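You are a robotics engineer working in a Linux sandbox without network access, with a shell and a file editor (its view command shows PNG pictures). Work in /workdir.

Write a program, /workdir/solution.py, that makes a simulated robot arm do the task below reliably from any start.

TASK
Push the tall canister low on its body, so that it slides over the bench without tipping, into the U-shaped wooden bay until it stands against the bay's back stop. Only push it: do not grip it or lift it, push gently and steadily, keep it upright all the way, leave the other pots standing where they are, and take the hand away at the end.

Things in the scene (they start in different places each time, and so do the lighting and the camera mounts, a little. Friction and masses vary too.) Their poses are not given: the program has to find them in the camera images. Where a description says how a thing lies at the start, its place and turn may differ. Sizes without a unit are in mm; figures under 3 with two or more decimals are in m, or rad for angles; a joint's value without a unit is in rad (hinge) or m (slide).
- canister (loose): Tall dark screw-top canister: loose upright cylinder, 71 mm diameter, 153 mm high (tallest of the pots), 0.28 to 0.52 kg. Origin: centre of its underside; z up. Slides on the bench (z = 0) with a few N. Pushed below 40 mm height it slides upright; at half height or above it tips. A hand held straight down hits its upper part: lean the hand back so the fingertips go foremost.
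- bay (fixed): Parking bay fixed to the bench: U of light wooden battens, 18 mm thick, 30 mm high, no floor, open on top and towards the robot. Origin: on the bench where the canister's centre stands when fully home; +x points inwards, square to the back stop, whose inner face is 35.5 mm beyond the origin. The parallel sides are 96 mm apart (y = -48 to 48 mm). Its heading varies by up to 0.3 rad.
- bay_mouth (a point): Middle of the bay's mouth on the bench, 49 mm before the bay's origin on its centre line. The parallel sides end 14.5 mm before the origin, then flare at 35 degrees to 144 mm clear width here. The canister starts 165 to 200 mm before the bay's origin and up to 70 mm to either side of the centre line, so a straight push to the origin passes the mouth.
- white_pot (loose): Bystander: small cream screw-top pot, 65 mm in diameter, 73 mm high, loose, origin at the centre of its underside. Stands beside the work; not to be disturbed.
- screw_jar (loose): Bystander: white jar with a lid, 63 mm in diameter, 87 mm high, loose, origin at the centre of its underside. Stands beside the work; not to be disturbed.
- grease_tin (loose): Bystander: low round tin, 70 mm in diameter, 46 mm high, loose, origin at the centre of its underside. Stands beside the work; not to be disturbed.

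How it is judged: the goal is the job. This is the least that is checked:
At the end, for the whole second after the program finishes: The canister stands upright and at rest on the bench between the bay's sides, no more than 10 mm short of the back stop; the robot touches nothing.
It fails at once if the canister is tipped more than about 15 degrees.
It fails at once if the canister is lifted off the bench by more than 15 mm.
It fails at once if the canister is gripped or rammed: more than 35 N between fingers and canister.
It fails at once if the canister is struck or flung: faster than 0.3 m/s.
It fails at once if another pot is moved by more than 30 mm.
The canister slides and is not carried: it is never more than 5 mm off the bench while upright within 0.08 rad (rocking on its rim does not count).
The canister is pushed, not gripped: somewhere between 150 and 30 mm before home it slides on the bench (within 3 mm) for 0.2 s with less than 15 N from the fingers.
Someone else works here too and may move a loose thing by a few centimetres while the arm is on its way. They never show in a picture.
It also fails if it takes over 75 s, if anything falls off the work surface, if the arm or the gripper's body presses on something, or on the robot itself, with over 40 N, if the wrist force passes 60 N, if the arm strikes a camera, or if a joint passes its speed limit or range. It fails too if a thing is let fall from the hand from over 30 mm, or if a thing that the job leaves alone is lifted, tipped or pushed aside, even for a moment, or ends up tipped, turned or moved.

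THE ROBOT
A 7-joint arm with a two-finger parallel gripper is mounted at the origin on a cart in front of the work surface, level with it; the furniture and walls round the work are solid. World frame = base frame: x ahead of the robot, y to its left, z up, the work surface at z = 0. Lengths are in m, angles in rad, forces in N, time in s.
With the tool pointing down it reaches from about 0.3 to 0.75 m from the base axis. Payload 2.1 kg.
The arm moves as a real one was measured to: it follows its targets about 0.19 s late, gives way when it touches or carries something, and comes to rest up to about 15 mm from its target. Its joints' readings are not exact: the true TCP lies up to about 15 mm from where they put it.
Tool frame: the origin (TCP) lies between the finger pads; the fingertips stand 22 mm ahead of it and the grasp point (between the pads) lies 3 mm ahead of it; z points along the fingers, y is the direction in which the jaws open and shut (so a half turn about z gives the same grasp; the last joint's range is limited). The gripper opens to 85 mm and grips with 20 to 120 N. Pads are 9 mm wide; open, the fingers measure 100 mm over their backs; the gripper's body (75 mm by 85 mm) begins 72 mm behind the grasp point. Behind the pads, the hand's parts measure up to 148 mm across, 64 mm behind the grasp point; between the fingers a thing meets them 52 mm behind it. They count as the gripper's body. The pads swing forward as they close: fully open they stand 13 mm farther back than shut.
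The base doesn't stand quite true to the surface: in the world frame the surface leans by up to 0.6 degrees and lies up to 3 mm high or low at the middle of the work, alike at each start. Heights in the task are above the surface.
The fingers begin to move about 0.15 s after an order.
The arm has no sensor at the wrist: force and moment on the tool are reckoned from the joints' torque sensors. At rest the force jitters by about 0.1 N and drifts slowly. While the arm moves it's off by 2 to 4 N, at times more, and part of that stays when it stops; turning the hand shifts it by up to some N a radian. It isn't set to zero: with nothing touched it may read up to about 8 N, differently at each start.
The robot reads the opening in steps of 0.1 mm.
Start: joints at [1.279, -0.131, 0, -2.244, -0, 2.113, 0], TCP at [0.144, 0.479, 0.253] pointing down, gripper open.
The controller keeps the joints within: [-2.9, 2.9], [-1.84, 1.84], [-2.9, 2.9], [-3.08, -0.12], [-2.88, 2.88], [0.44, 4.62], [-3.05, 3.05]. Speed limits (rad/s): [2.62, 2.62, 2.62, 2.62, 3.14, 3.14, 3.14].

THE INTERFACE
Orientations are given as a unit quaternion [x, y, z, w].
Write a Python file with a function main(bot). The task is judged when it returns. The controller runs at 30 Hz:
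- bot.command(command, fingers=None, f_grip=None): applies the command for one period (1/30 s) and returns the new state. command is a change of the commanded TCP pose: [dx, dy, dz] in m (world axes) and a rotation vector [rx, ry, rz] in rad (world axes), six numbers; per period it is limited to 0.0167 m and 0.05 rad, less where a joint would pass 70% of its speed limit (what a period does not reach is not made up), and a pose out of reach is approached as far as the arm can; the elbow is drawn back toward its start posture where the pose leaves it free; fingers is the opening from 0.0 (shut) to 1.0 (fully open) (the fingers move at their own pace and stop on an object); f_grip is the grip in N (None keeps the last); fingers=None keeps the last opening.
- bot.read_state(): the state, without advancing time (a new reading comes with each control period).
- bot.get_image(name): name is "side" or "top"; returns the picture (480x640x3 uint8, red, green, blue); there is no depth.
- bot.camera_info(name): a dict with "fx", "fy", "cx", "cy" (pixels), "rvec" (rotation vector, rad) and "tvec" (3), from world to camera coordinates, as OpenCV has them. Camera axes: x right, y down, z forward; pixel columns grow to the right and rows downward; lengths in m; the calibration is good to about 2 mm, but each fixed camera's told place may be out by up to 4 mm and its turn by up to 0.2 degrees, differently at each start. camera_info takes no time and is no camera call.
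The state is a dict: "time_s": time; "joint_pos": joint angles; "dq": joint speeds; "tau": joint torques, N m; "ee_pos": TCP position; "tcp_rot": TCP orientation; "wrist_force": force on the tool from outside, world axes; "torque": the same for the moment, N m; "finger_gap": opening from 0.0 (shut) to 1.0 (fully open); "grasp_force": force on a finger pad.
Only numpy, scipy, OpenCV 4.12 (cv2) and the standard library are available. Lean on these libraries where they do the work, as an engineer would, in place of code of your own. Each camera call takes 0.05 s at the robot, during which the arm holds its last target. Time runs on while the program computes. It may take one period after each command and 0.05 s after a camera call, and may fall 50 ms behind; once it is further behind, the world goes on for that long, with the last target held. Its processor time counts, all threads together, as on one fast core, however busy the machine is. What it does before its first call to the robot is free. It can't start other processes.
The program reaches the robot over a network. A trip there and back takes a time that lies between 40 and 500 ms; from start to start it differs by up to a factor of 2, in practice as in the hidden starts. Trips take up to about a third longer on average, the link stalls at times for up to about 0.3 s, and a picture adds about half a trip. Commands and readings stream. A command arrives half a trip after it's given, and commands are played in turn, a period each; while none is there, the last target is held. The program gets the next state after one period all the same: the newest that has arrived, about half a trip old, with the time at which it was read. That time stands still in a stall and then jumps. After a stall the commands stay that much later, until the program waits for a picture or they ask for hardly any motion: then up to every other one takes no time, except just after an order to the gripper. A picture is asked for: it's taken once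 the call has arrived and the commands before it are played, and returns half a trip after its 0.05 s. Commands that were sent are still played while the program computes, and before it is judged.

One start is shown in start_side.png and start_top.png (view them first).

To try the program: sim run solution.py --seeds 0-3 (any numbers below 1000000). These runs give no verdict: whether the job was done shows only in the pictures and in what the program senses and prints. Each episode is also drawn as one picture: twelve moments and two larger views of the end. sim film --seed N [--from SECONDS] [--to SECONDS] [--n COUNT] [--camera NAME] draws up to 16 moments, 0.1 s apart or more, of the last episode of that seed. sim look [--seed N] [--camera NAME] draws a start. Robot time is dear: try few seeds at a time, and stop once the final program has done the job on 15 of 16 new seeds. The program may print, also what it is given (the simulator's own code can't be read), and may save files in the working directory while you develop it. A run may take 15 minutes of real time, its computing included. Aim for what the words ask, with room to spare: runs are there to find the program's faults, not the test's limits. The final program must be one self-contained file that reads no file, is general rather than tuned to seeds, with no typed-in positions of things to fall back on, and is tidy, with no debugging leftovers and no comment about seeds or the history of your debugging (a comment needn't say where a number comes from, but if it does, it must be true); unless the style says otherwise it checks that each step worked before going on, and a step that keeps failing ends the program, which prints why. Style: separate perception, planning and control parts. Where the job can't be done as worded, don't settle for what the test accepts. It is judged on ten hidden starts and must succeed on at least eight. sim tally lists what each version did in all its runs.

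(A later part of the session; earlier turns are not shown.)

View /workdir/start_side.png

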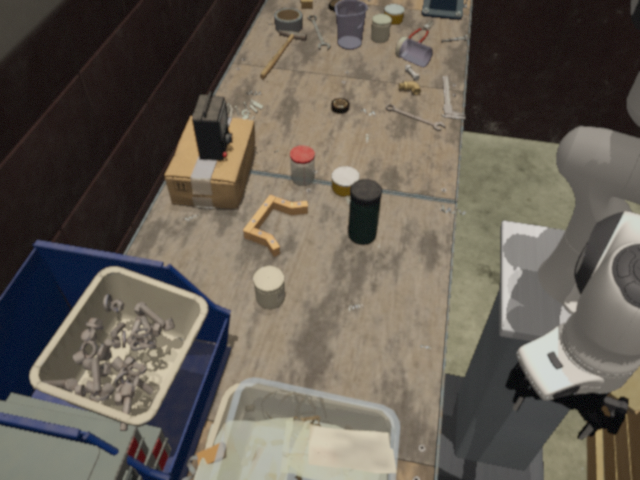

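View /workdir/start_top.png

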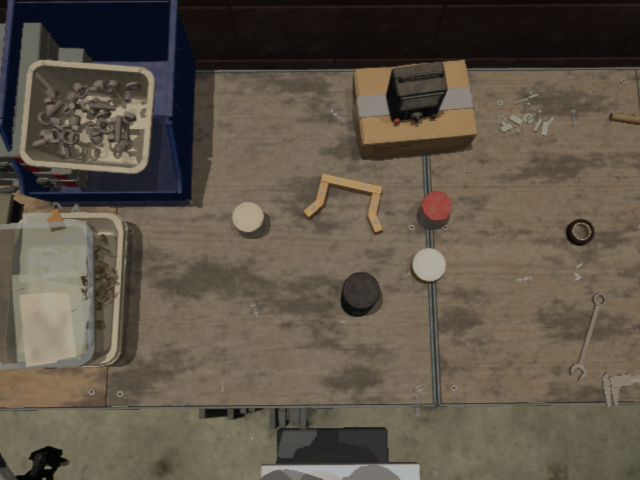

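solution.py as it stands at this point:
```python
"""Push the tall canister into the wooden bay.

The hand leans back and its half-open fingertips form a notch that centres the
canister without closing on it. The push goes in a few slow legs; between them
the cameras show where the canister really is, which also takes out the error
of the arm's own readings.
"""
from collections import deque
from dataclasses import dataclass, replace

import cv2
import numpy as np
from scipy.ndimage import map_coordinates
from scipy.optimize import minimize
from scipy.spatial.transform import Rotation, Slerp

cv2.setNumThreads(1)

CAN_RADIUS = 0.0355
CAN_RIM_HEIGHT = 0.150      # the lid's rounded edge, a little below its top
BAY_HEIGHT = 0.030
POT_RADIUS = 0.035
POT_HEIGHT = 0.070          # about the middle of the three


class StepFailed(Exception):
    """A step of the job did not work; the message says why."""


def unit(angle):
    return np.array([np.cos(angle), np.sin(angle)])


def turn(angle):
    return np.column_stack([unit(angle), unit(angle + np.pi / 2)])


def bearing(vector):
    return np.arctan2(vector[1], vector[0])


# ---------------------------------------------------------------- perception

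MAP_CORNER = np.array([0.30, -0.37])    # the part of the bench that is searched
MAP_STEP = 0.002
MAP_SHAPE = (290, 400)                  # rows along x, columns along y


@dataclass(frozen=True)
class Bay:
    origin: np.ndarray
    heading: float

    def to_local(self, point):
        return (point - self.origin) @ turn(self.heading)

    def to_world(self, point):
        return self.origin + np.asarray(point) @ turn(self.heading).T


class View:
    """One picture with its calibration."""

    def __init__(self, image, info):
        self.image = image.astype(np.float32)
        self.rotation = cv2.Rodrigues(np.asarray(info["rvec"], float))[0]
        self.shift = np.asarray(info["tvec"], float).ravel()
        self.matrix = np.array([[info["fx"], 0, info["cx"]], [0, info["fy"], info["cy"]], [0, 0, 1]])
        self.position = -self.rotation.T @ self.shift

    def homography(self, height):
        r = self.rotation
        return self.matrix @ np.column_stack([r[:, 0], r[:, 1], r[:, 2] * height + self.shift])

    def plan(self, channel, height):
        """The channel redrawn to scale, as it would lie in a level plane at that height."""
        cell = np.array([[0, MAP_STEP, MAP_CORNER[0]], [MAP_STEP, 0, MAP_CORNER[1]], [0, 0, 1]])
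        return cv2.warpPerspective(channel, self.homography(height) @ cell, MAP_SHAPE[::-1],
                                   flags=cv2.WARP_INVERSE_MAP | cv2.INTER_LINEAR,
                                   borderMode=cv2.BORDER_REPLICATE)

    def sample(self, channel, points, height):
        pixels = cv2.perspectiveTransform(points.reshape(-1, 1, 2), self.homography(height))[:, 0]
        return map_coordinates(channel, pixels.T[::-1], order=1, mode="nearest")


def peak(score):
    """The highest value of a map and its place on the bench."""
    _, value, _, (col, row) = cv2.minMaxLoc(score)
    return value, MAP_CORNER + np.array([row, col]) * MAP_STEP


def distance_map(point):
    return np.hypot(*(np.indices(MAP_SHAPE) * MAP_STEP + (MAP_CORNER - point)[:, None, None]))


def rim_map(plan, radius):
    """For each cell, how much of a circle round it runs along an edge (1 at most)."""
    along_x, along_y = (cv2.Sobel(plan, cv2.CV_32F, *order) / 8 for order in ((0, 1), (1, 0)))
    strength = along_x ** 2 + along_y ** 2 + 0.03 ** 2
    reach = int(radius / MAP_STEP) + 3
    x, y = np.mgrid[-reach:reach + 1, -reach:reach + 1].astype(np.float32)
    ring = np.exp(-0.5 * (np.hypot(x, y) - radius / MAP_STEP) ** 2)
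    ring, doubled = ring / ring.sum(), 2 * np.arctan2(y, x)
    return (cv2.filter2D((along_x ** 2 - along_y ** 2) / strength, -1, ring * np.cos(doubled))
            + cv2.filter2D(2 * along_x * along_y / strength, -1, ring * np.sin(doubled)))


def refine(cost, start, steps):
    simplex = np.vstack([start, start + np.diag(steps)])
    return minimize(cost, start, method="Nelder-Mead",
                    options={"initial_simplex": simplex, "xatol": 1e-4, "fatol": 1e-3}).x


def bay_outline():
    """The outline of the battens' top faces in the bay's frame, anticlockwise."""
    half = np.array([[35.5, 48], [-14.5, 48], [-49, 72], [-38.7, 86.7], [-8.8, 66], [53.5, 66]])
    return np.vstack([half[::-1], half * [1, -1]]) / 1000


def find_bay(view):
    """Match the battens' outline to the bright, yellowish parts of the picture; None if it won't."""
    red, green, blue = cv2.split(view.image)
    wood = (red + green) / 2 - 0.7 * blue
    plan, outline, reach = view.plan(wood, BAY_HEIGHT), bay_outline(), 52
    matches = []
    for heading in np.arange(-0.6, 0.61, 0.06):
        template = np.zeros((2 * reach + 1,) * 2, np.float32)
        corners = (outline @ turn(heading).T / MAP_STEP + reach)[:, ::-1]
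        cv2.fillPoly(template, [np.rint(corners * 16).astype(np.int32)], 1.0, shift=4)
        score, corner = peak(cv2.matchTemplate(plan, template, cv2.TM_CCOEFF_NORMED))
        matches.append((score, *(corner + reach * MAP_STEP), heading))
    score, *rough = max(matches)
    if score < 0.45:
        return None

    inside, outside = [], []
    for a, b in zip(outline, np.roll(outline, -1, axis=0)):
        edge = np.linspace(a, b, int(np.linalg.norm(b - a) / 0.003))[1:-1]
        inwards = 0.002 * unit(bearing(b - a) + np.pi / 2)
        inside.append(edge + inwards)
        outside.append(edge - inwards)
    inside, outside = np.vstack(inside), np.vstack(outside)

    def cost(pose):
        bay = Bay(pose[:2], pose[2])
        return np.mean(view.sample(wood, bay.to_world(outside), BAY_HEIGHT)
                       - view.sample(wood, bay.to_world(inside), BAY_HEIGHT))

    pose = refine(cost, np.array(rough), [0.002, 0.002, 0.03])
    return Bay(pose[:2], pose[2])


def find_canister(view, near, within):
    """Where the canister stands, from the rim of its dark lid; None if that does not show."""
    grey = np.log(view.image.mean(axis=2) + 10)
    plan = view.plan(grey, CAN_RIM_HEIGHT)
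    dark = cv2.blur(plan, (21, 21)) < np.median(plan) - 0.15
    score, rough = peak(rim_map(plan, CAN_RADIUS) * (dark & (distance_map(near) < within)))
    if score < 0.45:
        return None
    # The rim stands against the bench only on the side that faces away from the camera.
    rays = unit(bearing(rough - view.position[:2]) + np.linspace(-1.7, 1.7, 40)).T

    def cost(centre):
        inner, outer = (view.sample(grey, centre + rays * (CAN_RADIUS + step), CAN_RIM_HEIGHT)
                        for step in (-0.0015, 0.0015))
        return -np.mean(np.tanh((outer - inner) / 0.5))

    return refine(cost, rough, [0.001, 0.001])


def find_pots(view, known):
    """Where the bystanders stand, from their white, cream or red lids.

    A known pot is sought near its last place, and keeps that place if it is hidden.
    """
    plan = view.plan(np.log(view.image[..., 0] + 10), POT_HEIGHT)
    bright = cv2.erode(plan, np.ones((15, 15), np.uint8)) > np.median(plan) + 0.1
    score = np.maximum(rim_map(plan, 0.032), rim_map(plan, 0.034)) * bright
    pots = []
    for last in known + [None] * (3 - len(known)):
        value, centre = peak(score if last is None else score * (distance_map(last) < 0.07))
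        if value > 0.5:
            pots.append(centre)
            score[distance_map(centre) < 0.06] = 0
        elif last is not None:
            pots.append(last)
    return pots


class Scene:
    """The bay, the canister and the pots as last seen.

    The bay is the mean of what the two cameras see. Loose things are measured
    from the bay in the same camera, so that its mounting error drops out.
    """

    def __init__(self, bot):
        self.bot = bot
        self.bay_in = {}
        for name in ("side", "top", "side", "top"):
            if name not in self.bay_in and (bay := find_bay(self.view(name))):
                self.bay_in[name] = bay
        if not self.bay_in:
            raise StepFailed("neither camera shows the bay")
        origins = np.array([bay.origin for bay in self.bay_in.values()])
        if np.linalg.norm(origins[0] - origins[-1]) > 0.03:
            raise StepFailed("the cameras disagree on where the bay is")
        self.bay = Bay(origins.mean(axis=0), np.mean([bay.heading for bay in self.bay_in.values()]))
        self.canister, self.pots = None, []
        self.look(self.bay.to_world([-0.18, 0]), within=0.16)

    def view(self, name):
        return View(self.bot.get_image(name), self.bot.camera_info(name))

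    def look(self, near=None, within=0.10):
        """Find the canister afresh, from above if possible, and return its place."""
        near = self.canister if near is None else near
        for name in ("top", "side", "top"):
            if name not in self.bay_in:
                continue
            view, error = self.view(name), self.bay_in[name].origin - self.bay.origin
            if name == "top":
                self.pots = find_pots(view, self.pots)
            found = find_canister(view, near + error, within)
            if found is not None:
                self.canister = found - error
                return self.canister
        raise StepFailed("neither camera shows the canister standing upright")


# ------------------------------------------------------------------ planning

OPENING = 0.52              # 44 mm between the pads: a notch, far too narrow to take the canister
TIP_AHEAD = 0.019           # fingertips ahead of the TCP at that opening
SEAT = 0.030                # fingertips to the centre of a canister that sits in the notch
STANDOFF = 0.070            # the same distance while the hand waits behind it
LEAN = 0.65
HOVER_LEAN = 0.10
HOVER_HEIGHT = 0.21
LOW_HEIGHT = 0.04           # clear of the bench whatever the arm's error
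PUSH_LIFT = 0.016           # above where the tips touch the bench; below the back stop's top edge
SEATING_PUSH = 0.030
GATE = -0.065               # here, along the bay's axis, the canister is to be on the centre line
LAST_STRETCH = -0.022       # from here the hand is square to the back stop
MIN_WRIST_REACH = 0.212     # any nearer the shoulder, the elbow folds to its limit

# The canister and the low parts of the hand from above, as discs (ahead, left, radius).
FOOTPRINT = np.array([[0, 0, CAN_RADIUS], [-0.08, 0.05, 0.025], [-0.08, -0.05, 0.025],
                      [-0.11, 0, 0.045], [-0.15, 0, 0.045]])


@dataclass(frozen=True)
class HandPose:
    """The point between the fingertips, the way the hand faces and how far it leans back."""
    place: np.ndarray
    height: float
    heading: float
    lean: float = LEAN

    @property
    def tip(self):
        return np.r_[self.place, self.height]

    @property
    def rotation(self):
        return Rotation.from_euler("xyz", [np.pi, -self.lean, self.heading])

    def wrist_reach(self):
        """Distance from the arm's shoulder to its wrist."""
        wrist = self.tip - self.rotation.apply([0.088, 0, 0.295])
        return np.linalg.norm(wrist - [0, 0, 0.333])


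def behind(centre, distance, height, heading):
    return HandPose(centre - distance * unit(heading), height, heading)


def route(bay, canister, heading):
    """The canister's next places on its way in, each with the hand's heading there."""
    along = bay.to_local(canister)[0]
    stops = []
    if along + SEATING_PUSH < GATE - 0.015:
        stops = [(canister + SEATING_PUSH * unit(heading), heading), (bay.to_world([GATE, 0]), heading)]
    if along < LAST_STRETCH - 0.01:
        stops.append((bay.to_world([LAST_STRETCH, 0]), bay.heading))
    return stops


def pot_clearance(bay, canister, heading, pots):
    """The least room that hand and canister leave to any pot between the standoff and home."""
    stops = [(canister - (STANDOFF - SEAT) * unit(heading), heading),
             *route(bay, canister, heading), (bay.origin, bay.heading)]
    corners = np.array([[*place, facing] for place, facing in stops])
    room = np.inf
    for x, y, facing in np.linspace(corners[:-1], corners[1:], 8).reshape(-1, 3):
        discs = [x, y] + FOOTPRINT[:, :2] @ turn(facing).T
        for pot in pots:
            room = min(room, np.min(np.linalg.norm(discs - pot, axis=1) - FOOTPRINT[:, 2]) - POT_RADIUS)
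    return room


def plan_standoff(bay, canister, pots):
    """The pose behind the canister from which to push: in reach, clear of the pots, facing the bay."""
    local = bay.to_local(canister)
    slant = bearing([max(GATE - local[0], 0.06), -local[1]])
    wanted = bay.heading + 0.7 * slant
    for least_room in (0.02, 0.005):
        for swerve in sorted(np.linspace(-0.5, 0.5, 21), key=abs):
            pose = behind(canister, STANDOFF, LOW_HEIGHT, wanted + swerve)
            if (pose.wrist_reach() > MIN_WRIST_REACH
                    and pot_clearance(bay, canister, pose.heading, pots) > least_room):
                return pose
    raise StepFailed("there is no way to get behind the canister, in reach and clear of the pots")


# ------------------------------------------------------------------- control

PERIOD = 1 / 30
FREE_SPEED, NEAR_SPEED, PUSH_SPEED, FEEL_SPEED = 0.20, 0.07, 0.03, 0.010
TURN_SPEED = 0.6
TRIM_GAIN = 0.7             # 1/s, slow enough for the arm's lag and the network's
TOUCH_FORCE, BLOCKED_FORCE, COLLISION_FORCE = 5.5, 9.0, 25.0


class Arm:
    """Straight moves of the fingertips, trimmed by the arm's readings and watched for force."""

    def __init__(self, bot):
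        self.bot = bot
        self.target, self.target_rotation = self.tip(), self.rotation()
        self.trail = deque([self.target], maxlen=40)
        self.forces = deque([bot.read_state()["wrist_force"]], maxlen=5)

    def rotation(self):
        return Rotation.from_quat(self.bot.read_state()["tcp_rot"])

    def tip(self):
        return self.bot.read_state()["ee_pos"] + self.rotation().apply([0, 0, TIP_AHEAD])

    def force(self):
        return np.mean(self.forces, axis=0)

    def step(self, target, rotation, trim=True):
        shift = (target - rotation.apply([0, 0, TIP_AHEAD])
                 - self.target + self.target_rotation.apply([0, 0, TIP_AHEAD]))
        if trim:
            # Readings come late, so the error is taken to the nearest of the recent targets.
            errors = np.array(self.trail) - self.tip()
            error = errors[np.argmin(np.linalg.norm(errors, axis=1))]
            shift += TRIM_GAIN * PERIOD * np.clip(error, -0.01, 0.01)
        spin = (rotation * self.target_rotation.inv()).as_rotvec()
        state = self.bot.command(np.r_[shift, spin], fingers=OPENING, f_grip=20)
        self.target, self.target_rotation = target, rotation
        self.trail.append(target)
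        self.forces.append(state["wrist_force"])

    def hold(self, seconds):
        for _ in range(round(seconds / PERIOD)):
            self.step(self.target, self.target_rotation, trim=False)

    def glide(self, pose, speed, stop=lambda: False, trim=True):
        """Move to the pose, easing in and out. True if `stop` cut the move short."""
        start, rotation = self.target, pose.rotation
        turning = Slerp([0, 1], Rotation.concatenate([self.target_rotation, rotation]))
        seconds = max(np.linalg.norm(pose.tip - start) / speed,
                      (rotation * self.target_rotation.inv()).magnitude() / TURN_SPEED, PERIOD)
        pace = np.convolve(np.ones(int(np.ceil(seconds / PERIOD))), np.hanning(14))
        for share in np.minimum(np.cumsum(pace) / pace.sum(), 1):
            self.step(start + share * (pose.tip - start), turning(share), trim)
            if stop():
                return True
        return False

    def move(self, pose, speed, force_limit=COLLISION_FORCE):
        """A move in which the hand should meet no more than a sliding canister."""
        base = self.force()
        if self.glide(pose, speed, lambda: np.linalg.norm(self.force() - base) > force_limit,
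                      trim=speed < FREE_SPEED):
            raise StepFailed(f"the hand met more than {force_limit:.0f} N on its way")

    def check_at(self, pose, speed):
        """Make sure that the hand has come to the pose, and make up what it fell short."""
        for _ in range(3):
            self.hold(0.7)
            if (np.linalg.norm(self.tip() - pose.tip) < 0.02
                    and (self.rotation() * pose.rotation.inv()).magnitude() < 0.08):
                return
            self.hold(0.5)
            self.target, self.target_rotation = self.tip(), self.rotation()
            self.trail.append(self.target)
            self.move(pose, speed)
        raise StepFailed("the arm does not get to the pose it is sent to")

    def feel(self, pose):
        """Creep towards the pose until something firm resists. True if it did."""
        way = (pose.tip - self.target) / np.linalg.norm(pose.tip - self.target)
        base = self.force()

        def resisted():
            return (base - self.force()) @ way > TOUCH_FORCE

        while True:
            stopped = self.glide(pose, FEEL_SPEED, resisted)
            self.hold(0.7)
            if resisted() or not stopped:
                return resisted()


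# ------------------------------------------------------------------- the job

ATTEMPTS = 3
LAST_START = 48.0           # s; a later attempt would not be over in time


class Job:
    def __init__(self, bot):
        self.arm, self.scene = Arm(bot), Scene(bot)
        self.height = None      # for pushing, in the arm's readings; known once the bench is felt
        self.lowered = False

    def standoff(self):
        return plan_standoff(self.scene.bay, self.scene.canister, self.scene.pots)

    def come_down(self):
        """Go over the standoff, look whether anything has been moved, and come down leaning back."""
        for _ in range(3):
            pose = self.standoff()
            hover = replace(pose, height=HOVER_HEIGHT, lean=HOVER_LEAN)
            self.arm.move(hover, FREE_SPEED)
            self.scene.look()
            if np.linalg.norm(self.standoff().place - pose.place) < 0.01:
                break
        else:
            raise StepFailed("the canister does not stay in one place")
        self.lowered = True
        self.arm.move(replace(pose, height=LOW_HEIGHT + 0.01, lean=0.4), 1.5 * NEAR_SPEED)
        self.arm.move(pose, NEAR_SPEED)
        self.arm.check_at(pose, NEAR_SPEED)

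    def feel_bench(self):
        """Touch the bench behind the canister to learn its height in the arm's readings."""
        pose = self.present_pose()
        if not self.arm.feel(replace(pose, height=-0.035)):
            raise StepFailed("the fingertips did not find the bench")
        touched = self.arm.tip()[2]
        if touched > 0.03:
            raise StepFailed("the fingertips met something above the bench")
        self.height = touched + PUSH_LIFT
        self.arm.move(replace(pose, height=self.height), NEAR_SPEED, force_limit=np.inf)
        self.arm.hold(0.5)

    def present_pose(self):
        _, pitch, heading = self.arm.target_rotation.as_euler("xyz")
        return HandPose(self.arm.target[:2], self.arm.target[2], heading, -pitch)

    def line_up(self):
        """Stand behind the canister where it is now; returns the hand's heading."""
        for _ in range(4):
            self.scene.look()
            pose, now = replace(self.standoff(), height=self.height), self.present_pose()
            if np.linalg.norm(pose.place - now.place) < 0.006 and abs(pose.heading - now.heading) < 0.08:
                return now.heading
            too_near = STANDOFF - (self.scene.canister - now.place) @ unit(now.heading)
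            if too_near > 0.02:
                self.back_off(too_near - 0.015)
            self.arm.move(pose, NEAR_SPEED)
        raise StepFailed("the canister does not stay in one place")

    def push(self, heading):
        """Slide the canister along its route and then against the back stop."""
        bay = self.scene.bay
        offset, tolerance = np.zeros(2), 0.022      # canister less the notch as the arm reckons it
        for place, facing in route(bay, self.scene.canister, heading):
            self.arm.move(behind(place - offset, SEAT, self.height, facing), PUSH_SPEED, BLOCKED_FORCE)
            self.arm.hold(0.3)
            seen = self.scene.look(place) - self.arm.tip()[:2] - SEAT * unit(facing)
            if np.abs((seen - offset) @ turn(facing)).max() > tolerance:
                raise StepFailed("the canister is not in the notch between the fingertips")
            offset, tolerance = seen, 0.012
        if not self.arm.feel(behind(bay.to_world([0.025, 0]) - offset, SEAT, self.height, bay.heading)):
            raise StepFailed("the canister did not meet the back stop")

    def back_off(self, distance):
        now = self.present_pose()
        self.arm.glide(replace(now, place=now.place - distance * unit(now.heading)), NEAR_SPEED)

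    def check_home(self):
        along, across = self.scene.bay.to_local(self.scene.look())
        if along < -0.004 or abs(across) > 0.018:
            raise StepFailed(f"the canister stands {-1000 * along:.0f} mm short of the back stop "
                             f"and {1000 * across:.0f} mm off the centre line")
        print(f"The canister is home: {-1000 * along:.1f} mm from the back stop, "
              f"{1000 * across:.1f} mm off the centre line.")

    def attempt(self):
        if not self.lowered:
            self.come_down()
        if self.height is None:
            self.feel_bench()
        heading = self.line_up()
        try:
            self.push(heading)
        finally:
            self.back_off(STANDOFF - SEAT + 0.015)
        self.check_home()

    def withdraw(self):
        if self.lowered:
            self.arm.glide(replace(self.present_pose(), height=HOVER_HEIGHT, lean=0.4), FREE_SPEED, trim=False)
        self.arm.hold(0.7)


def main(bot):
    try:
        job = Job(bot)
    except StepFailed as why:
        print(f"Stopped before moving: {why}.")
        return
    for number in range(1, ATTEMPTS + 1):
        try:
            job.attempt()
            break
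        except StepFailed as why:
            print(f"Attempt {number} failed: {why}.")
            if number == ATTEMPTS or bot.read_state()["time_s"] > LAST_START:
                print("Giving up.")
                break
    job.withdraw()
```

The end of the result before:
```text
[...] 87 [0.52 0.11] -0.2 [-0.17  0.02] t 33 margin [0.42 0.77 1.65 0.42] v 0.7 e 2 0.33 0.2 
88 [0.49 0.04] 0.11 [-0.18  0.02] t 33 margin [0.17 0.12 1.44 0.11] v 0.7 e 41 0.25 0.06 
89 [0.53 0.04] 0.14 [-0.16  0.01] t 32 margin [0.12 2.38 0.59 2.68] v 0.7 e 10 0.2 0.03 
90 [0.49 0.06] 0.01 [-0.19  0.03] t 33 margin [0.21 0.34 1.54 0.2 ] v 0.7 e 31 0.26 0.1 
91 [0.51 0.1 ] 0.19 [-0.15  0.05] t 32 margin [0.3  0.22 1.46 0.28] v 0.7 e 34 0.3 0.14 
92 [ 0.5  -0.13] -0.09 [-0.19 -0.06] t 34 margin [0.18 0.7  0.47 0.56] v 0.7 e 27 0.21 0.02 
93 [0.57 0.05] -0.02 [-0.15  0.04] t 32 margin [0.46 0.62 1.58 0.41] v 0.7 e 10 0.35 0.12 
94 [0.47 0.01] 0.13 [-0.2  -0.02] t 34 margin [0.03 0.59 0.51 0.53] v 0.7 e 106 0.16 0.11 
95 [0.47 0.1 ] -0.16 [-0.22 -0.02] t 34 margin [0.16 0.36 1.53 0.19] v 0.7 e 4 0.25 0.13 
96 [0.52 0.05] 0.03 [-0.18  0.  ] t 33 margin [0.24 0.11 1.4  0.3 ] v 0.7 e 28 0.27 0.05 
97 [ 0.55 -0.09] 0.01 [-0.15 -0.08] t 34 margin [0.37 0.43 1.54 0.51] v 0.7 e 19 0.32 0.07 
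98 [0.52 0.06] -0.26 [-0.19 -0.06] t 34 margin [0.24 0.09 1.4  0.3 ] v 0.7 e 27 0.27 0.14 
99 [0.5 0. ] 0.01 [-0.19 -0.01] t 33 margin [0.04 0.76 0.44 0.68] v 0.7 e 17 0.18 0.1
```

```bash
cd /workdir; python3 - <<'E'
s=open('solution.py').read()
s=s[:s.index('# ------------------------------------------------------------------ planning')].replace('import Rotation, Slerp','import Rotation').replace('import dataclass, replace','import astuple, dataclass, replace')
s+='''# ------------------------------------------------------------------ planning

OPENING = 0.52              # 44 mm between the pads: a notch, far too narrow to take the canister
TIP_AHEAD = 0.019           # fingertips ahead of the TCP at that opening
SEAT = 0.030                # fingertips to the centre of a canister that sits in the notch
STANDOFF = 0.070            # the same distance while the hand waits behind it
HOVER_LEAN, LANDING_LEAN, PUSH_LEAN = 0.15, 0.50, 0.65
HOVER_HEIGHT = 0.21
LOW_HEIGHT = 0.04           # clear of the bench whatever the arm's error
PUSH_LIFT = 0.016           # above where the tips touch the bench; below the back stop's top edge
SEATING_PUSH = 0.030
GATE = -0.065               # here, along the bay's axis, the canister is to be on the centre line
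LAST_STRETCH = -0.022       # from here the hand is square to the back stop
MIN_WRIST_REACH = 0.215     # any nearer the shoulder, the elbow folds to its limit
MIN_LANDING_RADIUS = 0.428  # keeps to that reach all the way down

# The low parts of the hand from above, as discs: ahead of the fingertips, to their left, radius.
FOOTPRINT = np.array([[-0.007, 0.026, 0.010], [-0.007, -0.026, 0.010], [-0.04, 0.05, 0.025],
                      [-0.04, -0.05, 0.025], [-0.05, 0, 0.043], [-0.12, 0, 0.045]])


@dataclass(frozen=True)
class HandPose:
    """The point between the fingertips, the way the hand faces and how far it leans back."""
    x: float
    y: float
    height: float
    heading: float
    lean: float = PUSH_LEAN

    @property
    def tip(self):
        return np.array([self.x, self.y, self.height])

    @property
    def rotation(self):
        return Rotation.from_euler("xyz", [np.pi, -self.lean, self.heading])

    def towards(self, other, share):
        return HandPose(*((1 - share) * np.array(astuple(self)) + share * np.array(astuple(other))))

    def in_reach(self):
        wrist = self.tip - self.rotation.apply([0.088, 0, 0.295])
        return np.linalg.norm(wrist - [0, 0, 0.333]) > MIN_WRIST_REACH


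def behind(centre, distance, height, heading):
    return HandPose(*(centre - distance * unit(heading)), height, heading)


def clearance(poses, things, footprint=FOOTPRINT):
    """The least room between the hand and any of the round things, on a path through the poses."""
    corners = np.array([astuple(pose) for pose in poses])
    room = np.inf
    for x, y, _, heading, _ in np.linspace(corners[:-1], corners[1:], 8).reshape(-1, 5):
        discs = [x, y] + footprint[:, :2] @ turn(heading).T
        gaps = np.linalg.norm(discs - np.reshape(things, (-1, 1, 2)), axis=2) - footprint[:, 2]
        room = np.min(gaps - POT_RADIUS, initial=room)
    return room


def plan_route(bay, canister, heading):
    """The canister's next places on its way in, each with the hand's heading there."""
    along = bay.to_local(canister)[0]
    stops = []
    if along + SEATING_PUSH < GATE - 0.015:
        stops = [(canister + SEATING_PUSH * unit(heading), heading), (bay.to_world([GATE, 0]), heading)]
    if along < LAST_STRETCH - 0.01:
        stops.append((bay.to_world([LAST_STRETCH, 0]), bay.heading))
    return stops


def plan_standoff(bay, canister, pots):
    """The pose behind the canister from which to push: in reach, clear of the pots, facing the bay."""
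    along, across = bay.to_local(canister)
    wanted = bay.heading + 0.7 * bearing([max(GATE - along, 0.06), -across])
    with_canister = np.vstack([FOOTPRINT, [SEAT, 0, CAN_RADIUS]])
    for least_room in (0.02, 0.005):
        for heading in wanted + np.array(sorted(np.linspace(-0.5, 0.5, 21), key=abs)):
            pose = behind(canister, STANDOFF, LOW_HEIGHT, heading)
            stops = [*plan_route(bay, canister, heading), (bay.origin, bay.heading)]
            path = [pose] + [behind(place, SEAT, LOW_HEIGHT, facing) for place, facing in stops]
            if pose.in_reach() and clearance(path, pots, with_canister) > least_room:
                return pose
    raise StepFailed("there is no way to get behind the canister, in reach and clear of the pots")


def plan_landing(standoff, canister, pots):
    """Where to come down on the way to the standoff.

    The wrist passes through its straight position as the hand comes down and
    leans back. It does so calmly only while the hand faces away from the base,
    so the hand turns later. A canister near the base leaves no room for that
    behind it, and the hand comes down to one side.
    """
    radius = max(np.linalg.norm(canister) - STANDOFF - 0.005, MIN_LANDING_RADIUS)
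    side = 1 if standoff.heading < bearing(canister) else -1
    for least_room in (0.025, 0.012):
        for swing in np.arange(0, 0.4, 0.02):
            heading = bearing(canister) + side * swing
            pose = HandPose(*radius * unit(heading), LOW_HEIGHT, heading, LANDING_LEAN)
            if clearance([pose, standoff], [canister, *pots]) > least_room:
                return pose
    raise StepFailed("there is no free place for the hand to come down")


def plan_retreat(pose, pots):
    """Back and up from the pose, as far as reach and the pots allow."""
    for distance in (0.09, 0.045):
        away = behind(pose.tip[:2], distance, pose.height + 0.6 * distance, pose.heading)
        if away.in_reach() and clearance([pose, away], pots) > 0.01:
            return away
    return pose


# ------------------------------------------------------------------- control

PERIOD = 1 / 30
FREE_SPEED, NEAR_SPEED, PUSH_SPEED, FEEL_SPEED = 0.20, 0.07, 0.03, 0.010
TURN_SPEED = 0.45
TRIM_GAIN = 0.7             # 1/s, slow enough for the arm's lag and the network's
TOUCH_FORCE, BLOCKED_FORCE, COLLISION_FORCE = 5.5, 10.0, 25.0


class Arm:
    """Straight moves of the fingertips, trimmed by the arm's readings and watched for force."""

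    def __init__(self, bot):
        self.bot = bot
        _, pitch, heading = self.rotation().as_euler("xyz")
        self.target = HandPose(*self.tip(), heading, -pitch)
        self.trail = deque([self.target.tip], maxlen=40)
        self.forces = deque([bot.read_state()["wrist_force"]], maxlen=5)

    def rotation(self):
        return Rotation.from_quat(self.bot.read_state()["tcp_rot"])

    def tip(self):
        return self.bot.read_state()["ee_pos"] + self.rotation().apply([0, 0, TIP_AHEAD])

    def force(self):
        return np.mean(self.forces, axis=0)

    def send(self, command):
        self.forces.append(self.bot.command(command, fingers=OPENING, f_grip=20)["wrist_force"])
        self.trail.append(self.target.tip)

    def step(self, pose, trim):
        old, new = self.target.rotation, pose.rotation
        shift = pose.tip - self.target.tip - new.apply([0, 0, TIP_AHEAD]) + old.apply([0, 0, TIP_AHEAD])
        if trim:
            # Readings come late, so the error is taken to the nearest of the recent targets.
            errors = np.array(self.trail) - self.tip()
            error = errors[np.argmin(np.linalg.norm(errors, axis=1))]
            shift += TRIM_GAIN * PERIOD * np.clip(error, -0.01, 0.01)
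        self.target = pose
        self.send(np.r_[shift, (new * old.inv()).as_rotvec()])

    def hold(self, seconds):
        for _ in range(round(seconds / PERIOD)):
            self.send(np.zeros(6))

    def glide(self, pose, speed, stop=lambda: False):
        """Move to the pose, easing in and out. True if `stop` cut the move short."""
        start = self.target
        seconds = max(np.linalg.norm(pose.tip - start.tip) / speed,
                      (pose.rotation * start.rotation.inv()).magnitude() / TURN_SPEED, PERIOD)
        pace = np.convolve(np.ones(int(np.ceil(seconds / PERIOD))), np.hanning(14))
        for share in np.cumsum(pace) / pace.sum():
            self.step(start.towards(pose, share), trim=speed < FREE_SPEED)
            if stop():
                return True
        return False

    def move(self, pose, speed, force_limit=COLLISION_FORCE):
        """Glide to the pose, but go back the same way if the hand is blocked."""
        start, base = self.target, self.force()
        if self.glide(pose, speed, lambda: np.linalg.norm(self.force() - base) > force_limit):
            self.glide(start, max(speed, NEAR_SPEED))
            self.hold(0.7)
            raise StepFailed(f"the hand met more than {force_limit:.0f} N on its way")

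    def check_arrival(self):
        """Make sure that the hand is at its target, and make up what the controller left out."""
        for _ in range(3):
            shift = self.target.tip - self.tip()
            spin = (self.target.rotation * self.rotation().inv()).as_rotvec()
            if np.linalg.norm(shift) < 0.02 and np.linalg.norm(spin) < 0.08:
                return
            for _ in range(20):
                self.send(np.r_[np.clip(shift, -0.02, 0.02), np.clip(spin, -0.2, 0.2)] / 20)
            self.hold(1.0)
        raise StepFailed("the arm does not get to the pose it is sent to")

    def feel(self, pose):
        """Creep towards the pose until something firm resists. True if it did."""
        way = (pose.tip - self.target.tip) / np.linalg.norm(pose.tip - self.target.tip)
        base = self.force()

        def resisted():
            return (base - self.force()) @ way > TOUCH_FORCE

        while True:
            stopped = self.glide(pose, FEEL_SPEED, resisted)
            self.hold(0.7)
            if resisted() or not stopped:
                return resisted()


# ------------------------------------------------------------------- the job

ATTEMPTS = 3
LAST_START = 48.0           # s; a later attempt might not be over in time


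class Job:
    def __init__(self, bot):
        self.arm, self.scene = Arm(bot), Scene(bot)
        self.landed = False
        self.push_height = None     # in the arm's readings; known once the bench is felt

    def standoff(self):
        return plan_standoff(self.scene.bay, self.scene.canister, self.scene.pots)

    def landing(self):
        return plan_landing(self.standoff(), self.scene.canister, self.scene.pots)

    def look(self, near=None):
        """Let the arm come to rest, then look."""
        self.arm.hold(0.35)
        return self.scene.look(near)

    def come_down(self):
        """Go over the landing place, see that it is still free, and come down leaning back."""
        for _ in range(3):
            landing = self.landing()
            self.arm.move(replace(landing, height=HOVER_HEIGHT, lean=HOVER_LEAN), FREE_SPEED)
            self.look()
            if np.linalg.norm(self.landing().tip - landing.tip) < 0.012:
                self.arm.check_arrival()
                self.arm.move(landing, NEAR_SPEED)
                self.landed = True
                return
        raise StepFailed("the things on the bench do not stay in one place")

    def back_off(self, distance):
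        now = self.arm.target
        self.arm.glide(behind(now.tip[:2], distance, now.height, now.heading), NEAR_SPEED)

    def line_up(self, height):
        """Get behind the canister, until a fresh look confirms that it is still there."""
        for _ in range(4):
            canister = self.look()
            pose, now = replace(self.standoff(), height=height), self.arm.target
            if np.linalg.norm(pose.tip - now.tip) < 0.006 and abs(pose.heading - now.heading) < 0.08:
                self.arm.check_arrival()
                return
            if clearance([now, pose], [canister]) < 0.01:
                self.back_off(np.clip(0.06 - (canister - now.tip[:2]) @ unit(now.heading), 0, 0.08))
            self.arm.move(pose, NEAR_SPEED)
        raise StepFailed("the canister does not stay in one place")

    def feel_bench(self):
        """Touch the bench behind the canister to learn its height in the arm's readings."""
        start = self.arm.target
        found = self.arm.feel(replace(start, height=-0.035))
        touched = self.arm.tip()[2]
        if not found or touched > 0.03:
            self.arm.glide(start, NEAR_SPEED)
            raise StepFailed("the fingertips did not find the bench where it should be")
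        self.push_height = touched + PUSH_LIFT
        self.arm.glide(replace(start, height=self.push_height), NEAR_SPEED)

    def push(self):
        """Slide the canister along its route and then against the back stop."""
        bay, height = self.scene.bay, self.push_height
        offset, tolerance = np.zeros(2), 0.022      # canister less the notch as the arm reckons it
        for place, heading in plan_route(bay, self.scene.canister, self.arm.target.heading):
            self.arm.move(behind(place - offset, SEAT, height, heading), PUSH_SPEED, BLOCKED_FORCE)
            seen = self.look(place) - self.arm.tip()[:2] - SEAT * unit(heading)
            if np.abs((seen - offset) @ turn(heading)).max() > tolerance:
                raise StepFailed("the canister is not in the notch between the fingertips")
            offset, tolerance = seen, 0.012
        if not self.arm.feel(behind(bay.to_world([0.028, 0]) - offset, SEAT, height, bay.heading)):
            raise StepFailed("the canister did not meet the back stop")

    def check_home(self):
        along, across = self.scene.bay.to_local(self.look())
        where = f"{-1000 * along:.1f} mm from the back stop, {1000 * across:.1f} mm off the centre line"
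        if along < -0.004 or abs(across) > 0.018:
            raise StepFailed(f"the canister is not home but {where}")
        print(f"The canister is home: {where}.")

    def attempt(self):
        if not self.landed:
            self.come_down()
        if self.push_height is None:
            self.line_up(LOW_HEIGHT)
            self.feel_bench()
        self.line_up(self.push_height)
        standoff = self.arm.target
        try:
            self.push()
        finally:
            self.back_off(min(0.055, np.linalg.norm(self.arm.target.tip - standoff.tip)))
        self.check_home()

    def withdraw(self):
        if self.landed:
            self.arm.glide(plan_retreat(self.arm.target, self.scene.pots), NEAR_SPEED)
        self.arm.hold(0.7)


def main(bot):
    try:
        job = Job(bot)
    except StepFailed as why:
        print(f"Stopped before moving: {why}.")
        return
    for number in range(1, ATTEMPTS + 1):
        try:
            job.attempt()
            break
        except StepFailed as why:
            print(f"Attempt {number} failed: {why}.")
            if number == ATTEMPTS or bot.read_state()["time_s"] > LAST_START:
                print("Giving up.")
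                break
    job.withdraw()
'''
open('solution.py','w').write(s)
E
OMP_NUM_THREADS=1 python3 offline.py 100
```

```text
0 [0.51 0.05] -0.28 [-0.2   0.04] t 38 margin [0.12 1.5  0.77 2.73] v 0.7 e 3 0.22 0.22 
1 [0.48 0.11] -0.21 [-0.2  -0.02] t 37 margin [0.07 2.08 0.67 2.68] v 0.62 e 0 0.2 0.16 
2 [ 0.47 -0.06] 0.19 [-0.2   0.01] t 38 margin [0.03 2.14 0.55 2.49] v 0.7 e 14 0.17 0.0 
3 [ 0.45 -0.14] 0.18 [-0.21 -0.05] t 40 margin [0.07 1.07 0.95 2.56] v 0.7 e 8 0.21 0.0 
4 [ 0.52 -0.04] 0.29 [-0.2   0.02] t 37 margin [0.13 2.35 0.71 2.72] v 0.7 e 5 0.21 0.0 
5 [0.49 0.01] 0.01 [-0.22 -0.05] t 39 margin [0.03 2.33 0.6  2.64] v 0.7 e 4 0.18 0.07 
6 [0.51 0.05] -0.08 [-0.19  0.07] t 38 margin [0.09 1.63 0.77 2.72] v 0.7 e 1 0.22 0.2 
7 [0.54 0.02] 0.17 [-0.16 -0.03] t 36 margin [0.24 1.05 0.76 1.48] v 0.7 e 56 0.24 0.05 
8 [0.51 0.17] -0.11 [-0.17  0.05] t 37 margin [0.17 1.18 0.76 2.43] v 0.7 e 7 0.24 0.33 
9 [ 0.57 -0.02] 0.06 [-0.14  0.03] t 35 margin [0.27 2.32 0.75 2.8 ] v 0.7 e 7 0.23 0.07 
10 [ 0.53 -0.09] 0.2 [-0.19  0.  ] t 38 margin [0.16 2.17 0.81 2.67] v 0.7 e 11 0.22 0.0 
11 [ 0.5  -0.05] 0.06 [-0.16 -0.04] t 37 margin [0.07 2.04 0.84 2.53] v 0.7 e 10 0.2 0.01 
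12 [0.47 0.1 ] -0.19 [-0.19 -0.02] t 37 margin [0.06 2.15 0.6  2.76] v 0.6 e 0 0.19 0.16 
13 [ 0.56 -0.  ] 0.19 [-0.16 -0.05] t 37 margin [0.25 1.6  0.94 2.68] v 0.7 e 4 0.27 0.04 
14 [ 0.54 -0.03] 0.12 [-0.17  0.02] t 34 margin [0.18 2.44 0.82 2.71] v 0.7 e 9 0.24 0.0 
15 [0.52 0.12] -0.09 [-0.18  0.04] t 37 margin [0.17 1.57 0.83 2.69] v 0.7 e 6 0.24 0.24 
16 [0.51 0.05] -0.24 [-0.19  0.02] t 37 margin [0.11 1.86 0.77 2.75] v 0.7 e 1 0.22 0.16 
17 [ 0.49 -0.1 ] 0.03 [-0.22 -0.02] t 39 margin [0.07 2.24 0.73 2.62] v 0.7 e 5 0.2 0.0 
18 [0.49 0.13] -0.13 [-0.2   0.07] t 38 margin [0.09 1.25 0.75 2.7 ] v 0.7 e 0 0.22 0.3 
19 [0.49 0.05] -0.14 [-0.19 -0.06] t 37 margin [0.03 2.2  0.55 2.77] v 0.7 e 0 0.18 0.14 
20 [0.49 0.02] -0.23 [-0.18 -0.01] t 36 margin [0.06 2.28 0.5  2.6 ] v 0.7 e 6 0.18 0.09 
21 [0.53 0.04] 0.13 [-0.17  0.04] t 36 margin [0.16 2.37 0.64 2.66] v 0.7 e 11 0.21 0.08 
22 [ 0.5  -0.02] -0.25 [-0.18 -0.01] t 36 margin [0.07 2.44 0.56 2.75] v 0.7 e 0 0.19 0.05 
23 [0.54 0.07] -0.22 [-0.16  0.01] t 36 margin [0.25 0.73 1.33 0.54] v 0.7 e 64 0.28 0.15 
24 [ 0.49 -0.02] 0.04 [-0.18  0.01] t 37 margin [0.04 2.49 0.55 2.76] v 0.7 e 0 0.18 0.0 
25 [ 0.48 -0.1 ] -0.17 [-0.18 -0.04] t 37 margin [0.05 2.4  0.61 2.71] v 0.7 e 0 0.18 0.0 
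26 [0.53 0.03] -0.26 [-0.18  0.04] t 37 margin [0.15 1.5  0.79 2.72] v 0.7 e 6 0.23 0.21 
27 [0.55 0.03] -0.23 [-0.16  0.04] t 37 margin [0.25 0.63 1.33 0.53] v 0.7 e 59 0.28 0.15 
28 [ 0.52 -0.02] 0.16 [-0.2  -0.06] t 38 margin [0.13 1.8  0.93 2.64] v 0.7 e 4 0.23 0.05 
29 [ 0.5  -0.05] 0.01 [-0.16 -0.05] t 37 margin [0.07 2.   0.82 2.62] v 0.7 e 4 0.21 0.02 
30 [0.5  0.07] -0.24 [-0.18  0.04] t 37 margin [0.08 1.48 0.72 2.69] v 0.7 e 3 0.21 0.23 
31 [ 0.56 -0.07] 0.1 [-0.15  0.03] t 36 margin [0.22 2.3  0.69 2.87] v 0.7 e 7 0.22 0.0 
32 [0.47 0.05] -0.07 [-0.19  0.03] t 37 margin [0.05 2.13 0.64 2.69] v 0.55 e 0 0.19 0.12 
33 [ 0.46 -0.01] 0.24 [-0.22  0.03] t 39 margin [0.03 2.12 0.56 2.69] v 0.7 e 6 0.17 0.0 
34 [0.47 0.1 ] -0.15 [-0.18 -0.  ] t 36 margin [0.06 2.09 0.66 2.7 ] v 0.54 e 0 0.2 0.14 
35 [ 0.56 -0.1 ] 0.26 [-0.13 -0.06] t 37 margin [0.26 1.88 0.98 2.69] v 0.7 e 10 0.26 0.0 
36 [ 0.48 -0.04] 0.24 [-0.19  0.03] t 38 margin [0.03 2.2  0.6  2.64] v 0.7 e 4 0.17 0.0 
37 [0.49 0.06] -0.26 [-0.21 -0.03] t 37 margin [0.07 2.26 0.6  2.74] v 0.61 e 0 0.19 0.13 
38 [ 0.5  -0.01] 0.13 [-0.18  0.06] t 37 margin [0.07 2.34 0.56 2.75] v 0.7 e 0 0.19 0.06 
39 [0.52 0.03] -0.22 [-0.16 -0.01] t 36 margin [0.13 2.27 0.6  2.6 ] v 0.7 e 12 0.21 0.1 
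40 [0.5  0.01] 0.27 [-0.2   0.03] t 37 margin [0.05 2.38 0.55 2.69] v 0.7 e 2 0.19 0.02 
41 [0.54 0.17] -0.22 [-0.2   0.07] t 38 margin [0.26 0.81 0.71 2.12] v 0.7 e 4 0.27 0.38 
42 [ 0.54 -0.11] 0.22 [-0.18 -0.06] t 38 margin [0.24 1.19 0.7  2.28] v 0.7 e 6 0.27 0.0 
43 [0.55 0.  ] -0.29 [-0.17  0.05] t 37 margin [0.2  1.47 0.87 2.66] v 0.7 e 11 0.25 0.2 
44 [ 0.49 -0.09] -0.06 [-0.17 -0.05] t 37 margin [0.07 2.08 0.81 2.54] v 0.7 e 10 0.2 0.0 
45 [ 0.55 -0.04] 0.16 [-0.15 -0.02] t 36 margin [0.25 1.02 0.84 1.4 ] v 0.7 e 63 0.24 0.0 
46 [ 0.55 -0.  ] -0.14 [-0.18  0.06] t 38 margin [0.24 0.36 1.3  0.47] v 0.7 e 51 0.28 0.11 
47 [0.49 0.15] -0.02 [-0.22  0.09] t 39 margin [0.09 1.32 0.71 2.71] v 0.7 e 2 0.21 0.3 
48 [0.5  0.04] 0.01 [-0.18  0.02] t 36 margin [0.07 2.35 0.57 2.73] v 0.7 e 1 0.2 0.08 
49 [0.53 0.05] -0.06 [-0.14  0.03] t 36 margin [0.17 1.97 0.78 2.75] v 0.7 e 7 0.23 0.15 
50 [0.54 0.03] 0.03 [-0.17 -0.04] t 36 margin [0.22 1.16 0.63 1.6 ] v 0.7 e 96 0.22 0.06 
51 [0.54 0.06] -0.15 [-0.19  0.08] t 38 margin [0.19 1.34 0.84 2.68] v 0.7 e 8 0.25 0.25 
52 [0.49 0.02] 0.01 [-0.2   0.01] t 37 margin [0.06 2.38 0.52 2.68] v 0.7 e 3 0.18 0.07 
53 [ 0.47 -0.03] -0.1 [-0.17 -0.09] t 38 margin [0.03 2.31 0.56 2.71] v 0.7 e 1 0.17 0.09 
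54 [ 0.48 -0.01] -0.25 [-0.18 -0.06] t 38 margin [0.03 2.16 0.55 2.69] v 0.7 e 2 0.17 0.11 
55 [0.53 0.07] -0.17 [-0.17 -0.03] t 36 margin [0.16 2.3  0.63 2.74] v 0.7 e 8 0.21 0.14 
56 [ 0.53 -0.14] 0.29 [-0.17  0.01] t 37 margin [0.25 1.01 0.72 1.41] v 0.7 e 47 0.26 0.0 
57 [ 0.53 -0.03] 0.2 [-0.17  0.02] t 36 margin [0.12 2.34 0.63 2.64] v 0.7 e 11 0.2 0.0 
58 [0.49 0.15] -0.15 [-0.19  0.05] t 38 margin [0.1  1.29 0.72 2.7 ] v 0.7 e 2 0.22 0.31 
59 [0.52 0.09] -0.23 [-0.17 -0.01] t 36 margin [0.15 2.06 0.66 2.59] v 0.7 e 14 0.22 0.16 
60 [ 0.53 -0.  ] -0.27 [-0.17  0.05] t 37 margin [0.14 1.49 0.81 2.62] v 0.7 e 4 0.23 0.19 
61 [0.53 0.05] 0.1 [-0.15  0.01] t 35 margin [0.14 2.53 0.61 2.79] v 0.7 e 4 0.2 0.06 
62 [0.5  0.04] 0.17 [-0.19  0.03] t 36 margin [0.06 2.43 0.52 2.72] v 0.7 e 1 0.19 0.05 
63 [0.52 0.12] -0.18 [-0.17 -0.01] t 36 margin [0.17 2.03 0.73 2.71] v 0.7 e 9 0.23 0.17 
64 [0.55 0.1 ] -0.26 [-0.19  0.05] t 38 margin [0.23 0.99 0.9  2.24] v 0.7 e 1 0.26 0.3 
65 [0.45 0.05] -0.08 [-0.21  0.03] t 38 margin [0.03 1.97 0.59 2.7 ] v 0.7 e 0 0.17 0.13 
66 [0.54 0.08] -0.26 [-0.18 -0.  ] t 37 margin [0.25 0.6  1.34 0.43] v 0.7 e 47 0.28 0.14 
67 [ 0.45 -0.06] 0.01 [-0.22  0.02] t 40 margin [0.03 2.06 0.59 2.51] v 0.7 e 12 0.17 0.0 
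68 [0.5  0.12] 0.1 [-0.18  0.07] t 37 margin [0.1  1.7  0.72 2.67] v 0.7 e 5 0.22 0.22 
69 [ 0.55 -0.05] 0.22 [-0.14 -0.02] t 36 margin [0.24 1.67 0.81 2.77] v 0.7 e 2 0.26 0.0 
70 [0.51 0.1 ] -0.11 [-0.17  0.03] t 36 margin [0.14 1.66 0.75 2.66] v 0.7 e 8 0.23 0.22 
71 [ 0.53 -0.05] 0.16 [-0.14 -0.03] t 36 margin [0.15 1.82 0.93 2.65] v 0.7 e 12 0.24 0.0 
72 [ 0.52 -0.04] -0.16 [-0.2   0.03] t 37 margin [0.13 2.24 0.64 2.67] v 0.7 e 7 0.21 0.07 
73 [ 0.55 -0.05] -0.14 [-0.13 -0.03] t 36 margin [0.25 0.   1.3  0.63] v 0.7 e 61 0.28 0.01 
74 [ 0.54 -0.01] 0.11 [-0.18  0.01] t 44 margin [0.15 1.17 0.35 1.58] v 0.7 e 164 0.21 0.02 Attempt 1 failed: the arm does not get to the pose it is sent to.
The canister is home: 0.0 mm from the back stop, -0.0 mm off the centre line.

75 [ 0.5  -0.05] 0.1 [-0.16  0.03] t 34 margin [0.09 2.34 0.75 2.75] v 0.7 e 1 0.21 0.0 
76 [0.54 0.02] 0.11 [-0.17 -0.06] t 37 margin [0.18 2.02 0.87 2.68] v 0.7 e 11 0.23 0.08 
77 [0.49 0.03] -0.15 [-0.22 -0.01] t 38 margin [0.05 2.34 0.55 2.76] v 0.7 e 0 0.18 0.08 
78 [0.51 0.06] 0.01 [-0.17 -0.02] t 34 margin [0.1  2.4  0.76 2.69] v 0.7 e 4 0.22 0.08 
79 [ 0.55 -0.16] 0.25 [-0.18 -0.03] t 38 margin [0.28 1.93 1.09 2.09] v 0.7 e 11 0.27 0.0 
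80 [ 0.53 -0.04] -0.28 [-0.18  0.01] t 37 margin [0.16 2.17 0.7  2.68] v 0.7 e 10 0.22 0.08 
81 [ 0.48 -0.13] 0.25 [-0.21 -0.02] t 39 margin [0.07 1.47 0.94 2.58] v 0.7 e 6 0.21 0.0 
82 [0.55 0.09] -0.17 [-0.17 -0.01] t 36 margin [0.23 2.35 0.75 2.79] v 0.7 e 2 0.23 0.13 
83 [ 0.48 -0.09] 0.08 [-0.19  0.01] t 37 margin [0.03 2.34 0.56 2.73] v 0.7 e 1 0.18 0.0 
84 [0.54 0.02] 0.15 [-0.17 -0.04] t 37 margin [0.18 2.16 0.81 2.7 ] v 0.7 e 10 0.23 0.05 
85 [0.5  0.03] -0.02 [-0.16  0.03] t 36 margin [0.07 2.13 0.59 2.64] v 0.7 e 4 0.2 0.11 
86 [ 0.51 -0.1 ] 0.07 [-0.19 -0.02] t 37 margin [0.11 2.16 0.77 2.67] v 0.7 e 3 0.21 0.0 
87 [0.52 0.11] -0.2 [-0.17  0.02] t 37 margin [0.17 1.55 0.81 2.73] v 0.7 e 8 0.24 0.24 
88 [0.49 0.04] 0.11 [-0.18  0.02] t 36 margin [0.06 2.29 0.52 2.64] v 0.7 e 4 0.19 0.09 
89 [0.53 0.04] 0.14 [-0.16  0.01] t 34 margin [0.15 2.48 0.8  2.74] v 0.7 e 5 0.23 0.03 
90 [0.49 0.06] 0.01 [-0.19  0.03] t 37 margin [0.07 2.22 0.6  2.76] v 0.7 e 0 0.19 0.11 
91 [0.51 0.1 ] 0.19 [-0.15  0.05] t 36 margin [0.12 2.02 0.68 2.69] v 0.7 e 6 0.22 0.16 
92 [ 0.5  -0.13] -0.09 [-0.19 -0.06] t 38 margin [0.14 1.72 0.18 1.86] v 0.7 e 43 0.23 0.0 
93 [0.57 0.05] -0.02 [-0.15  0.04] t 36 margin [0.27 1.96 0.87 2.76] v 0.7 e 6 0.25 0.15 
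94 [0.47 0.01] 0.13 [-0.2  -0.02] t 38 margin [0.03 2.29 0.6  2.67] v 0.7 e 3 0.17 0.03 
95 [0.47 0.1 ] -0.16 [-0.22 -0.02] t 38 margin [0.05 2.19 0.55 2.74] v 0.7 e 1 0.18 0.15 
96 [0.52 0.05] 0.03 [-0.18  0.  ] t 36 margin [0.11 2.28 0.56 2.6 ] v 0.7 e 11 0.2 0.06 
97 [ 0.55 -0.09] 0.01 [-0.15 -0.08] t 37 margin [0.24 1.88 0.75 2.78] v 0.26 e 0 0.25 0.0 
98 [0.52 0.06] -0.26 [-0.19 -0.06] t 37 margin [0.11 2.23 0.57 2.66] v 0.7 e 8 0.2 0.16 
99 [0.5 0. ] 0.01 [-0.19 -0.01] t 37 margin [0.04 2.33 0.56 2.64] v 0.7 e 4 0.18 0.02
```

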